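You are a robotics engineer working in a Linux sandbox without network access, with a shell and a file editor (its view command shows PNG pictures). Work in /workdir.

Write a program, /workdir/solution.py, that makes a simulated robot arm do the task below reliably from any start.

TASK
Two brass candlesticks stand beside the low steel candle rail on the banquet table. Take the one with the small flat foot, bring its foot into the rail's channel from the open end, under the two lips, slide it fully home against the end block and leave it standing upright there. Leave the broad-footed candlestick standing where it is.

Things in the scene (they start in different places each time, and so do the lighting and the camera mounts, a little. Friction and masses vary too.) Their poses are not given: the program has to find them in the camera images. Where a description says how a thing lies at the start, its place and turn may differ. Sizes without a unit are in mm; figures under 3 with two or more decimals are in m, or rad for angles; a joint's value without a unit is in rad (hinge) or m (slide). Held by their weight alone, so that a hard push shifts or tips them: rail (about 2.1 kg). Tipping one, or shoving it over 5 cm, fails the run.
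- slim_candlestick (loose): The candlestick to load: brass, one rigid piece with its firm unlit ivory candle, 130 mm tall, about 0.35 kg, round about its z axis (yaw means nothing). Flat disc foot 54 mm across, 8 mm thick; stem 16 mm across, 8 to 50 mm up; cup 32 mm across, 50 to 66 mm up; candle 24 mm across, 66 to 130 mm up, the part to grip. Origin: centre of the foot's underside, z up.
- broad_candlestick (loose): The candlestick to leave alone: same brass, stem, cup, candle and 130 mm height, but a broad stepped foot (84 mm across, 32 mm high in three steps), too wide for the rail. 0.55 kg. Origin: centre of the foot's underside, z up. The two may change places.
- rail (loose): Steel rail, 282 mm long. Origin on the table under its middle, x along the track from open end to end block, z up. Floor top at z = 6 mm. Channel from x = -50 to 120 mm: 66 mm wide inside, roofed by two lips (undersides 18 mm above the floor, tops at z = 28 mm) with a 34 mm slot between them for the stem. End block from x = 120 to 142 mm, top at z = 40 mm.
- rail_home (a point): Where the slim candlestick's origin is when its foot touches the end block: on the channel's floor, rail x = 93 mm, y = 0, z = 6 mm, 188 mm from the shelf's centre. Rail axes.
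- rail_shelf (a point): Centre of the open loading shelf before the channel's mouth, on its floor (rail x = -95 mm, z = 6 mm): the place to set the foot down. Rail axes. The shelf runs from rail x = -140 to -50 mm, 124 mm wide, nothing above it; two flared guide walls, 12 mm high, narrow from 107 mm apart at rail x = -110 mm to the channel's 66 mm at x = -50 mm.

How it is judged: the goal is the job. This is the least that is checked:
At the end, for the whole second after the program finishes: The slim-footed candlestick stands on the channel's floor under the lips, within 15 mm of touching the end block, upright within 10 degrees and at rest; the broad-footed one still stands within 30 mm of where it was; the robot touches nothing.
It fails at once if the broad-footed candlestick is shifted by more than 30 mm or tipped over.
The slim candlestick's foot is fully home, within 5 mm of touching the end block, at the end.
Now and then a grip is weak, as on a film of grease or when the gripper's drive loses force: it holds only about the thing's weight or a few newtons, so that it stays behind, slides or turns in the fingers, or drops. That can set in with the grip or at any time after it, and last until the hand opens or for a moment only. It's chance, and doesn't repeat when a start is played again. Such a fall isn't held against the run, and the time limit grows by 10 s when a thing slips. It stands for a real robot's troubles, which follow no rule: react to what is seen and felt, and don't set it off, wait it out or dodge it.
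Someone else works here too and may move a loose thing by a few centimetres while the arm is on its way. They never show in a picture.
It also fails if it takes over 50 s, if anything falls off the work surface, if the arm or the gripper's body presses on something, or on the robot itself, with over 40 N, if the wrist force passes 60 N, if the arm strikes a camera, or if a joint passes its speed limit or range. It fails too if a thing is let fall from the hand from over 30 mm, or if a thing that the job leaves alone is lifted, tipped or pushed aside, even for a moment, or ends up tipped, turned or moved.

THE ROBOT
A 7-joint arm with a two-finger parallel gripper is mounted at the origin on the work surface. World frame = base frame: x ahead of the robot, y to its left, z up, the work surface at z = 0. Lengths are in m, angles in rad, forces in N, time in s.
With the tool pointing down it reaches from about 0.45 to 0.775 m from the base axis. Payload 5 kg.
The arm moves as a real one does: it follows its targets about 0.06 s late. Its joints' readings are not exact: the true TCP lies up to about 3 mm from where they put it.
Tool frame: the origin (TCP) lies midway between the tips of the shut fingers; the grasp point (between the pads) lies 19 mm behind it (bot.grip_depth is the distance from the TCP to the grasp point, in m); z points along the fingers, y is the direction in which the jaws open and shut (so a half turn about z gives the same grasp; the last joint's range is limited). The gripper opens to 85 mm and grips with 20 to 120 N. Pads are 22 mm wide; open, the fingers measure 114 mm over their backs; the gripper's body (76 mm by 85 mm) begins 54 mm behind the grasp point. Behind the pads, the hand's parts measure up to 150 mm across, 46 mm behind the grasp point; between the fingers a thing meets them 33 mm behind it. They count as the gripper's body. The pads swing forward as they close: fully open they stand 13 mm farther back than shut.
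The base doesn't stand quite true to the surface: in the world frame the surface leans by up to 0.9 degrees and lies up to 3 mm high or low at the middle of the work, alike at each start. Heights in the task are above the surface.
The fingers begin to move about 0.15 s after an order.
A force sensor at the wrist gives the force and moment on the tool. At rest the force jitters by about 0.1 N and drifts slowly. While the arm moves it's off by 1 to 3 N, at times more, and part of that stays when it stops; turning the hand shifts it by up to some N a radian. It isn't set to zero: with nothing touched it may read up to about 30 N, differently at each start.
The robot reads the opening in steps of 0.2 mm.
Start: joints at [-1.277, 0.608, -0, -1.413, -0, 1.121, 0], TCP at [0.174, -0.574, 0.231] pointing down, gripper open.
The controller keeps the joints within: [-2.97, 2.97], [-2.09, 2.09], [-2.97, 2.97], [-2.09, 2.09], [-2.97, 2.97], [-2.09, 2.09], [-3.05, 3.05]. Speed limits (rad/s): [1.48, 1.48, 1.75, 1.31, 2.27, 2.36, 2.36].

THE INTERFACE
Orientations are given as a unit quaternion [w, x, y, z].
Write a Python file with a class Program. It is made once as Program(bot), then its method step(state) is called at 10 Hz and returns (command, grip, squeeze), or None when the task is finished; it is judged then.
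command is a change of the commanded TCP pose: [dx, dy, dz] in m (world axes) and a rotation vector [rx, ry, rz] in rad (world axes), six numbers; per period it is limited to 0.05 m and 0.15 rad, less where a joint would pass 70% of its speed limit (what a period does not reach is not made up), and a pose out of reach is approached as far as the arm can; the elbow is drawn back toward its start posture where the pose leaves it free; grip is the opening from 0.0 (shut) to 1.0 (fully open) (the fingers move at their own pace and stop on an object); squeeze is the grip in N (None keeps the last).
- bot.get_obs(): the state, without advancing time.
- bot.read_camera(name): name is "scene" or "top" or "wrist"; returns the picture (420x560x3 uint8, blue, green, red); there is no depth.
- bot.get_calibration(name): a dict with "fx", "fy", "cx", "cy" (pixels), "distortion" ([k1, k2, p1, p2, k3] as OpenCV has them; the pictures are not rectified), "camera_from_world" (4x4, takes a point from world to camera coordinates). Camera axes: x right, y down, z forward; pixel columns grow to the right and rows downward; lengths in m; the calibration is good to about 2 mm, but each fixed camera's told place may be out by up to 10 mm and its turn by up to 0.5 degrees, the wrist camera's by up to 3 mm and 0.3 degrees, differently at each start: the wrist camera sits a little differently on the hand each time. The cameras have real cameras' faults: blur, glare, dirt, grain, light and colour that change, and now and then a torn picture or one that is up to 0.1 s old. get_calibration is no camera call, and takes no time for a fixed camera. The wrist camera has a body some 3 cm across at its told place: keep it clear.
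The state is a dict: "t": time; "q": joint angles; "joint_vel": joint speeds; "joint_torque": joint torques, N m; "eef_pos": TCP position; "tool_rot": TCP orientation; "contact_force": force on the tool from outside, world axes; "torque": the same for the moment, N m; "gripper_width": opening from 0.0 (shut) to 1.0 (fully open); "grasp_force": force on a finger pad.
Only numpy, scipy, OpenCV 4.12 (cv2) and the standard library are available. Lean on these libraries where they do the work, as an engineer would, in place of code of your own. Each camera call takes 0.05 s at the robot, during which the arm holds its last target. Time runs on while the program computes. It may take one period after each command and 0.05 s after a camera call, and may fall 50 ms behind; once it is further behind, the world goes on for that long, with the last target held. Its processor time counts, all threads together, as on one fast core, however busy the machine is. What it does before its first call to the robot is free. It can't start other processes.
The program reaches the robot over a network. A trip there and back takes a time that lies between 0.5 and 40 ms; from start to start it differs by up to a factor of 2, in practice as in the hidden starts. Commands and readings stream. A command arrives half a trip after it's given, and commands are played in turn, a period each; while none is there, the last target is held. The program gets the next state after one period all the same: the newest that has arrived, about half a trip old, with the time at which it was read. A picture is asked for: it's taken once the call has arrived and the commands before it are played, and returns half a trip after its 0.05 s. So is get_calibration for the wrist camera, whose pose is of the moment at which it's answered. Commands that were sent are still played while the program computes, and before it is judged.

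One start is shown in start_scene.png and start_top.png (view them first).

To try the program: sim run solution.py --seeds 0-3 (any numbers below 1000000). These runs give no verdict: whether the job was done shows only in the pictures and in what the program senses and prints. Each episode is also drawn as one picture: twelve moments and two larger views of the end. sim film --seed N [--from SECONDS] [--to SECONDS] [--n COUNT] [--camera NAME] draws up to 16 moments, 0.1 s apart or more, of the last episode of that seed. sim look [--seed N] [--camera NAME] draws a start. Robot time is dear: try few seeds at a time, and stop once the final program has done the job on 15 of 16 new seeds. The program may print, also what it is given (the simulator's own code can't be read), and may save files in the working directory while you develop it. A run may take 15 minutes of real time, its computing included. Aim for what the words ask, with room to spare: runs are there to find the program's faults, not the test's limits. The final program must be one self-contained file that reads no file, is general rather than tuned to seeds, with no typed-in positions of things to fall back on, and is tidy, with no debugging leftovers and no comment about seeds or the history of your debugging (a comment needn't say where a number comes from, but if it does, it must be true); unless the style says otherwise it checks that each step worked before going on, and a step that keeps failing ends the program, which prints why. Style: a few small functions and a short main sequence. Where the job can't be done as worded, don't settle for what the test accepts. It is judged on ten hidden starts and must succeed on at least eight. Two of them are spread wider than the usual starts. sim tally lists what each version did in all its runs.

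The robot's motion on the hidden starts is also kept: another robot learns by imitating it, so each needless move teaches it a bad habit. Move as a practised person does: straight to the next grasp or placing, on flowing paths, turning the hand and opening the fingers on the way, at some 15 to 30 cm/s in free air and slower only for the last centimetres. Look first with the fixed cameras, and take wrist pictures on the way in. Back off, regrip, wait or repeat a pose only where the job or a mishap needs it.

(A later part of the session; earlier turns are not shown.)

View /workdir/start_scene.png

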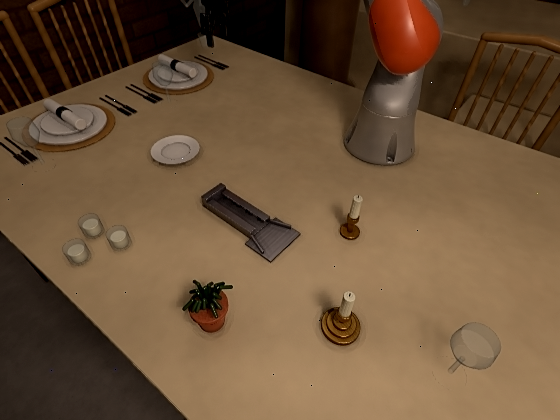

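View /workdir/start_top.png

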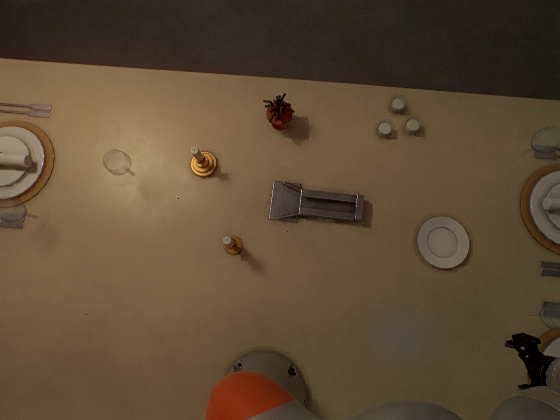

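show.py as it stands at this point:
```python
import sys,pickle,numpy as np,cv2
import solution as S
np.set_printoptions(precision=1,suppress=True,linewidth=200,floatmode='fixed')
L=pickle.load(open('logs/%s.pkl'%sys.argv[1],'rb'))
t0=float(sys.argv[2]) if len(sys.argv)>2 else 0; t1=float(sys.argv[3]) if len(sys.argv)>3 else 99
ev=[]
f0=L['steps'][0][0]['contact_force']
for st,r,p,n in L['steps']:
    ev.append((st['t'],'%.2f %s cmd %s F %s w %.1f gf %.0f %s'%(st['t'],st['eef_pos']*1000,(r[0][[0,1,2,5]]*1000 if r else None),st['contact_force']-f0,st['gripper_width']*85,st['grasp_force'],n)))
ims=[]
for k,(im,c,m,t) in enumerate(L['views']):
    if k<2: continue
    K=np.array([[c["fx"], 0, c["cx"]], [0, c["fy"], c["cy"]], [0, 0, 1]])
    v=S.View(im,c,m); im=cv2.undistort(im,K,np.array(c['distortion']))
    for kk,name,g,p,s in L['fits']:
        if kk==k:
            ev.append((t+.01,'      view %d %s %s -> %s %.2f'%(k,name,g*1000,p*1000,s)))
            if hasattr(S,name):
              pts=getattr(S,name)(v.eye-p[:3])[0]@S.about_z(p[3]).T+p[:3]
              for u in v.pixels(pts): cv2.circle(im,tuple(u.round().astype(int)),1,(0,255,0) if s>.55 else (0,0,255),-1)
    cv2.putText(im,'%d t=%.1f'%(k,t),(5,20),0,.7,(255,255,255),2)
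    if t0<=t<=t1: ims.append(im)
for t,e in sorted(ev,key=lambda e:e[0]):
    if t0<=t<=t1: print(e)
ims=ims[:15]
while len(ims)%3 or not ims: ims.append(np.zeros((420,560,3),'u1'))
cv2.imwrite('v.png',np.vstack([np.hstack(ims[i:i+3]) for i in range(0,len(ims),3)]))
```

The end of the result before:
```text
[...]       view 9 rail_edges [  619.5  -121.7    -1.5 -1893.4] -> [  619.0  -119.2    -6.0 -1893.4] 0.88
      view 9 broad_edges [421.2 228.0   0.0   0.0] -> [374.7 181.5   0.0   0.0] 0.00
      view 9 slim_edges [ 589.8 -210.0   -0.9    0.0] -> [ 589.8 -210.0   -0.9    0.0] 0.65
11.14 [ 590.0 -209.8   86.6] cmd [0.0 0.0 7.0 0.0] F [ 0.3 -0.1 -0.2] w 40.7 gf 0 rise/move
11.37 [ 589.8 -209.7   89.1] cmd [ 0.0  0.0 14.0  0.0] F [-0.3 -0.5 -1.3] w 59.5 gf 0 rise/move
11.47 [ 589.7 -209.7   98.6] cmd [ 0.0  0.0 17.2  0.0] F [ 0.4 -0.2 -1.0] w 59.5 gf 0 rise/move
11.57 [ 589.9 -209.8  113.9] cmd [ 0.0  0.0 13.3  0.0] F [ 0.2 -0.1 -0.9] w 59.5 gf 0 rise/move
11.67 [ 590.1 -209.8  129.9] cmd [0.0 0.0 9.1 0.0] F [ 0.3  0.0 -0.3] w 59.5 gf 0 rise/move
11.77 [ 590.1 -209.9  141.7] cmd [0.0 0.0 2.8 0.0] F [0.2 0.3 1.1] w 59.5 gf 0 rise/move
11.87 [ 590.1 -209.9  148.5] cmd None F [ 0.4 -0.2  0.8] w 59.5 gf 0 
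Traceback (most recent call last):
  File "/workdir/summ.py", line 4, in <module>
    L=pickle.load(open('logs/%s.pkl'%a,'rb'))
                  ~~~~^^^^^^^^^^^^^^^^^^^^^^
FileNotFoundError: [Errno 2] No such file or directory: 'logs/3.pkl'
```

```bash
cd /workdir; export OMP_NUM_THREADS=1 OPENBLAS_NUM_THREADS=1; python3 show.py 1 7 | cut -c1-150 | grep -v "slide_home/move" ; cat > prof.py <<'E'
import pickle,time,numpy as np,solution as S,cProfile
L=pickle.load(open('logs/2.pkl','rb'))
im,c,m,t=L['views'][6]
def go():
  for _ in range(10):
    v=S.View(im,c,m)
    v.fit(S.slim_edges,np.array([.5957,.0576,.023,0]),.012,rise=.024)
    p,_=v.fit(S.rail_edges,np.array([.6255,-.116,0,-1.89]),.056,turn=.24)
    v.fit(S.rail_edges,p,.004,rise=.012,turn=.04)
cProfile.run('go()',sort='tottime')
E
python3 prof.py | head -22
```

View /workdir/v.png

```text
7.01 [608.9   9.6 111.2] cmd [  1.5 -19.9  -0.0   0.0] F [-0.8 -0.2 -3.7] w 22.5 gf 59 carry/haul/move
7.11 [610.4 -10.4 111.2] cmd [  1.5 -19.9  -0.0   0.0] F [-1.0  0.8 -3.5] w 22.5 gf 59 carry/haul/move
      view 6 slim_edges [610.9 -33.9  22.6   0.0] -> [611.9 -34.4  24.1   0.0] 0.95
      view 6 rail_edges [  581.6  -213.9     0.0 -1951.5] -> [  581.1  -212.4     0.0 -1951.5] 1.04
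      view 6 rail_edges [  581.1  -212.4     0.0 -1951.5] -> [  581.1  -212.4     0.0 -1951.5] 1.04
7.21 [611.9 -30.3 111.2] cmd [  1.4 -20.0  -0.0   0.0] F [-1.0  0.4 -3.9] w 22.5 gf 59 carry/haul/move
7.42 [613.3 -49.5 111.2] cmd [  1.4 -20.0  -0.0  -0.3] F [-1.4  4.7 -4.0] w 22.5 gf 59 carry/haul/move
7.53 [614.7 -70.0 111.2] cmd [  1.1 -16.5  -0.0  -0.0] F [-0.4  0.4 -4.1] w 22.5 gf 59 carry/haul/move
7.62 [615.9 -89.0 111.1] cmd [  0.9 -12.5  -0.0   0.1] F [-1.1 -0.3 -5.0] w 22.5 gf 59 carry/haul/move
      view 7 slim_edges [ 615.9 -106.5   22.6    0.0] -> [ 616.9 -107.0   22.6    0.0] 0.95
      view 7 rail_edges [  581.1  -212.4     0.0 -1951.5] -> [  582.6  -214.9     0.0 -1926.5] 0.74
      view 7 rail_edges [  582.6  -214.9     0.0 -1926.5] -> [  581.6  -214.4    -3.0 -1931.5] 0.83
7.72 [ 616.9 -104.1  111.1] cmd [ 0.1 -7.2 -4.3  6.3] F [-1.3 -0.0 -4.8] w 22.5 gf 59 set_down/move
7.94 [ 617.7 -114.2  109.6] cmd [-0.5 -3.0 -7.1 10.1] F [-0.8  1.7 -2.9] w 22.5 gf 59 set_down/move
8.04 [ 617.5 -120.1  104.3] cmd [-0.2 -1.0 -2.4  3.3] F [-0.6 -0.5 -3.7] w 22.5 gf 59 set_down/move
8.14 [ 616.8 -122.4   98.8] cmd [ 0.0  0.0 -2.0  0.1] F [-1.3 -0.4 -4.6] w 22.5 gf 59 set_down/touch_down/move
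8.24 [ 616.8 -122.9   96.6] cmd [ 0.0  0.0 -2.0  0.1] F [-1.0 -0.3 -3.5] w 22.5 gf 59 set_down/touch_down/move
8.34 [ 616.8 -122.9   94.6] cmd [ 0.0  0.0 -2.0  0.1] F [-1.1 -0.4 -3.0] w 22.5 gf 59 set_down/touch_down/move
8.44 [ 616.8 -122.9   92.6] cmd [ 0.0  0.0 -2.0  0.1] F [-1.3 -0.2 -3.8] w 22.5 gf 59 set_down/touch_down/move
8.54 [ 616.8 -122.9   90.6] cmd [ 0.0  0.0 -2.0  0.0] F [-0.5  0.2 -4.0] w 22.5 gf 59 set_down/touch_down/move
8.64 [ 616.8 -122.9   88.6] cmd [ 0.0  0.0 -2.0  0.0] F [-1.0 -0.6 -4.0] w 22.5 gf 59 set_down/touch_down/move
8.74 [ 617.2 -123.2   87.5] cmd [0.0 0.0 1.5 0.1] F [-11.0  -1.3  45.7] w 22.5 gf 64 set_down
      view 8 rail_edges [  581.6  -214.4    -3.0 -1931.5] -> [  580.1  -212.4    -3.0 -1946.5] 0.97
      view 8 rail_edges [  580.1  -212.4    -3.0 -1946.5] -> [  579.6  -211.9    -4.5 -1951.5] 0.99
11.01 [ 545.3 -299.5   85.5] cmd [ 0.0  0.0  0.0 -0.1] F [ 2.1  6.3 -3.0] w 22.5 gf 60 release/set_grip/hold
11.11 [ 544.9 -300.7   85.5] cmd [ 0.0  0.0  0.0 -0.0] F [ 0.5  3.8 -2.3] w 22.5 gf 60 release/set_grip/hold
11.21 [ 544.9 -300.7   85.5] cmd [ 0.0  0.0  0.0 -0.1] F [-1.1  0.0 -0.6] w 26.1 gf 0 release/set_grip/hold
      view 9 rail_edges [  579.6  -211.9    -4.5 -1951.5] -> [  578.1  -211.9    -4.5 -1941.5] 0.88
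      view 9 rail_edges [  578.1  -211.9    -4.5 -1941.5] -> [  578.1  -211.9    -4.5 -1941.5] 0.88
      view 9 broad_edges [478.7 213.4   0.0   0.0] -> [432.2 166.9   0.0   0.0] 0.00
      view 9 slim_edges [ 543.6 -301.7   -2.9    0.0] -> [ 544.6 -301.7   -2.9    0.0] 0.52
11.31 [ 544.8 -301.1   85.6] cmd [0.0 0.0 7.0 0.0] F [-1.2 -0.1 -0.5] w 40.7 gf 0 rise/move
11.53 [ 544.6 -301.0   88.0] cmd [ 0.0  0.0 14.0  0.0] F [-1.1 -0.2 -1.2] w 59.5 gf 0 rise/move
11.63 [ 544.6 -301.0   97.6] cmd [ 0.0  0.0 17.4  0.0] F [-1.0 -0.7 -0.0] w 59.5 gf 0 rise/move
11.73 [ 544.7 -301.0  113.0] cmd [ 0.0  0.0 13.5  0.0] F [ 0.3 -1.1 -0.3] w 59.5 gf 0 rise/move
11.83 [ 544.9 -301.1  129.1] cmd [0.0 0.0 9.4 0.0] F [-1.1 -0.7 -0.0] w 59.5 gf 0 rise/move
11.93 [ 544.9 -301.1  141.2] cmd [0.0 0.0 3.1 0.0] F [ 0.5 -0.6  0.3] w 59.5 gf 0 rise/move
12.03 [ 545.0 -301.2  148.2] cmd None F [-0.8 -0.7  0.0] w 59.5 gf 0 
         124874 function calls in 0.478 seconds

   Ordered by: internal time

   ncalls  tottime  percall  cumtime  percall filename:lineno(function)
      470    0.155    0.000    0.155    0.000 {remap}
       90    0.065    0.001    0.344    0.004 solution.py:161(scores)
       30    0.037    0.001    0.037    0.001 {GaussianBlur}
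       10    0.020    0.002    0.020    0.002 {undistort}
       40    0.019    0.000    0.037    0.001 solution.py:107(stack_edges)
       30    0.019    0.001    0.019    0.001 {transform}
       80    0.017    0.000    0.056    0.001 solution.py:95(rail_edges)
       10    0.015    0.001    0.068    0.007 solution.py:134(edge_field)
      760    0.013    0.000    0.018    0.000 _index_tricks_impl.py:344(__getitem__)
     3330    0.009    0.000    0.016    0.000 _linalg.py:2623(norm)
     1600    0.007    0.000    0.012    0.000 _shape_base_impl.py:1211(tile)
       20    0.007    0.000    0.007    0.000 {Sobel}
      970    0.007    0.000    0.007    0.000 solution.py:157(pixels)
     9470    0.005    0.000    0.005    0.000 {built-in method numpy.array}
     1600    0.005    0.000    0.006    0.000 numeric.py:910(outer)
     3100    0.004    0.000    0.004    0.000 {method 'astype' of 'numpy.ndarray' objects}
       10    0.004    0.000    0.004    0.000 {merge}
Exception ignored on flushing sys.stdout:
BrokenPipeError: [Errno 32] Broken pipe
```

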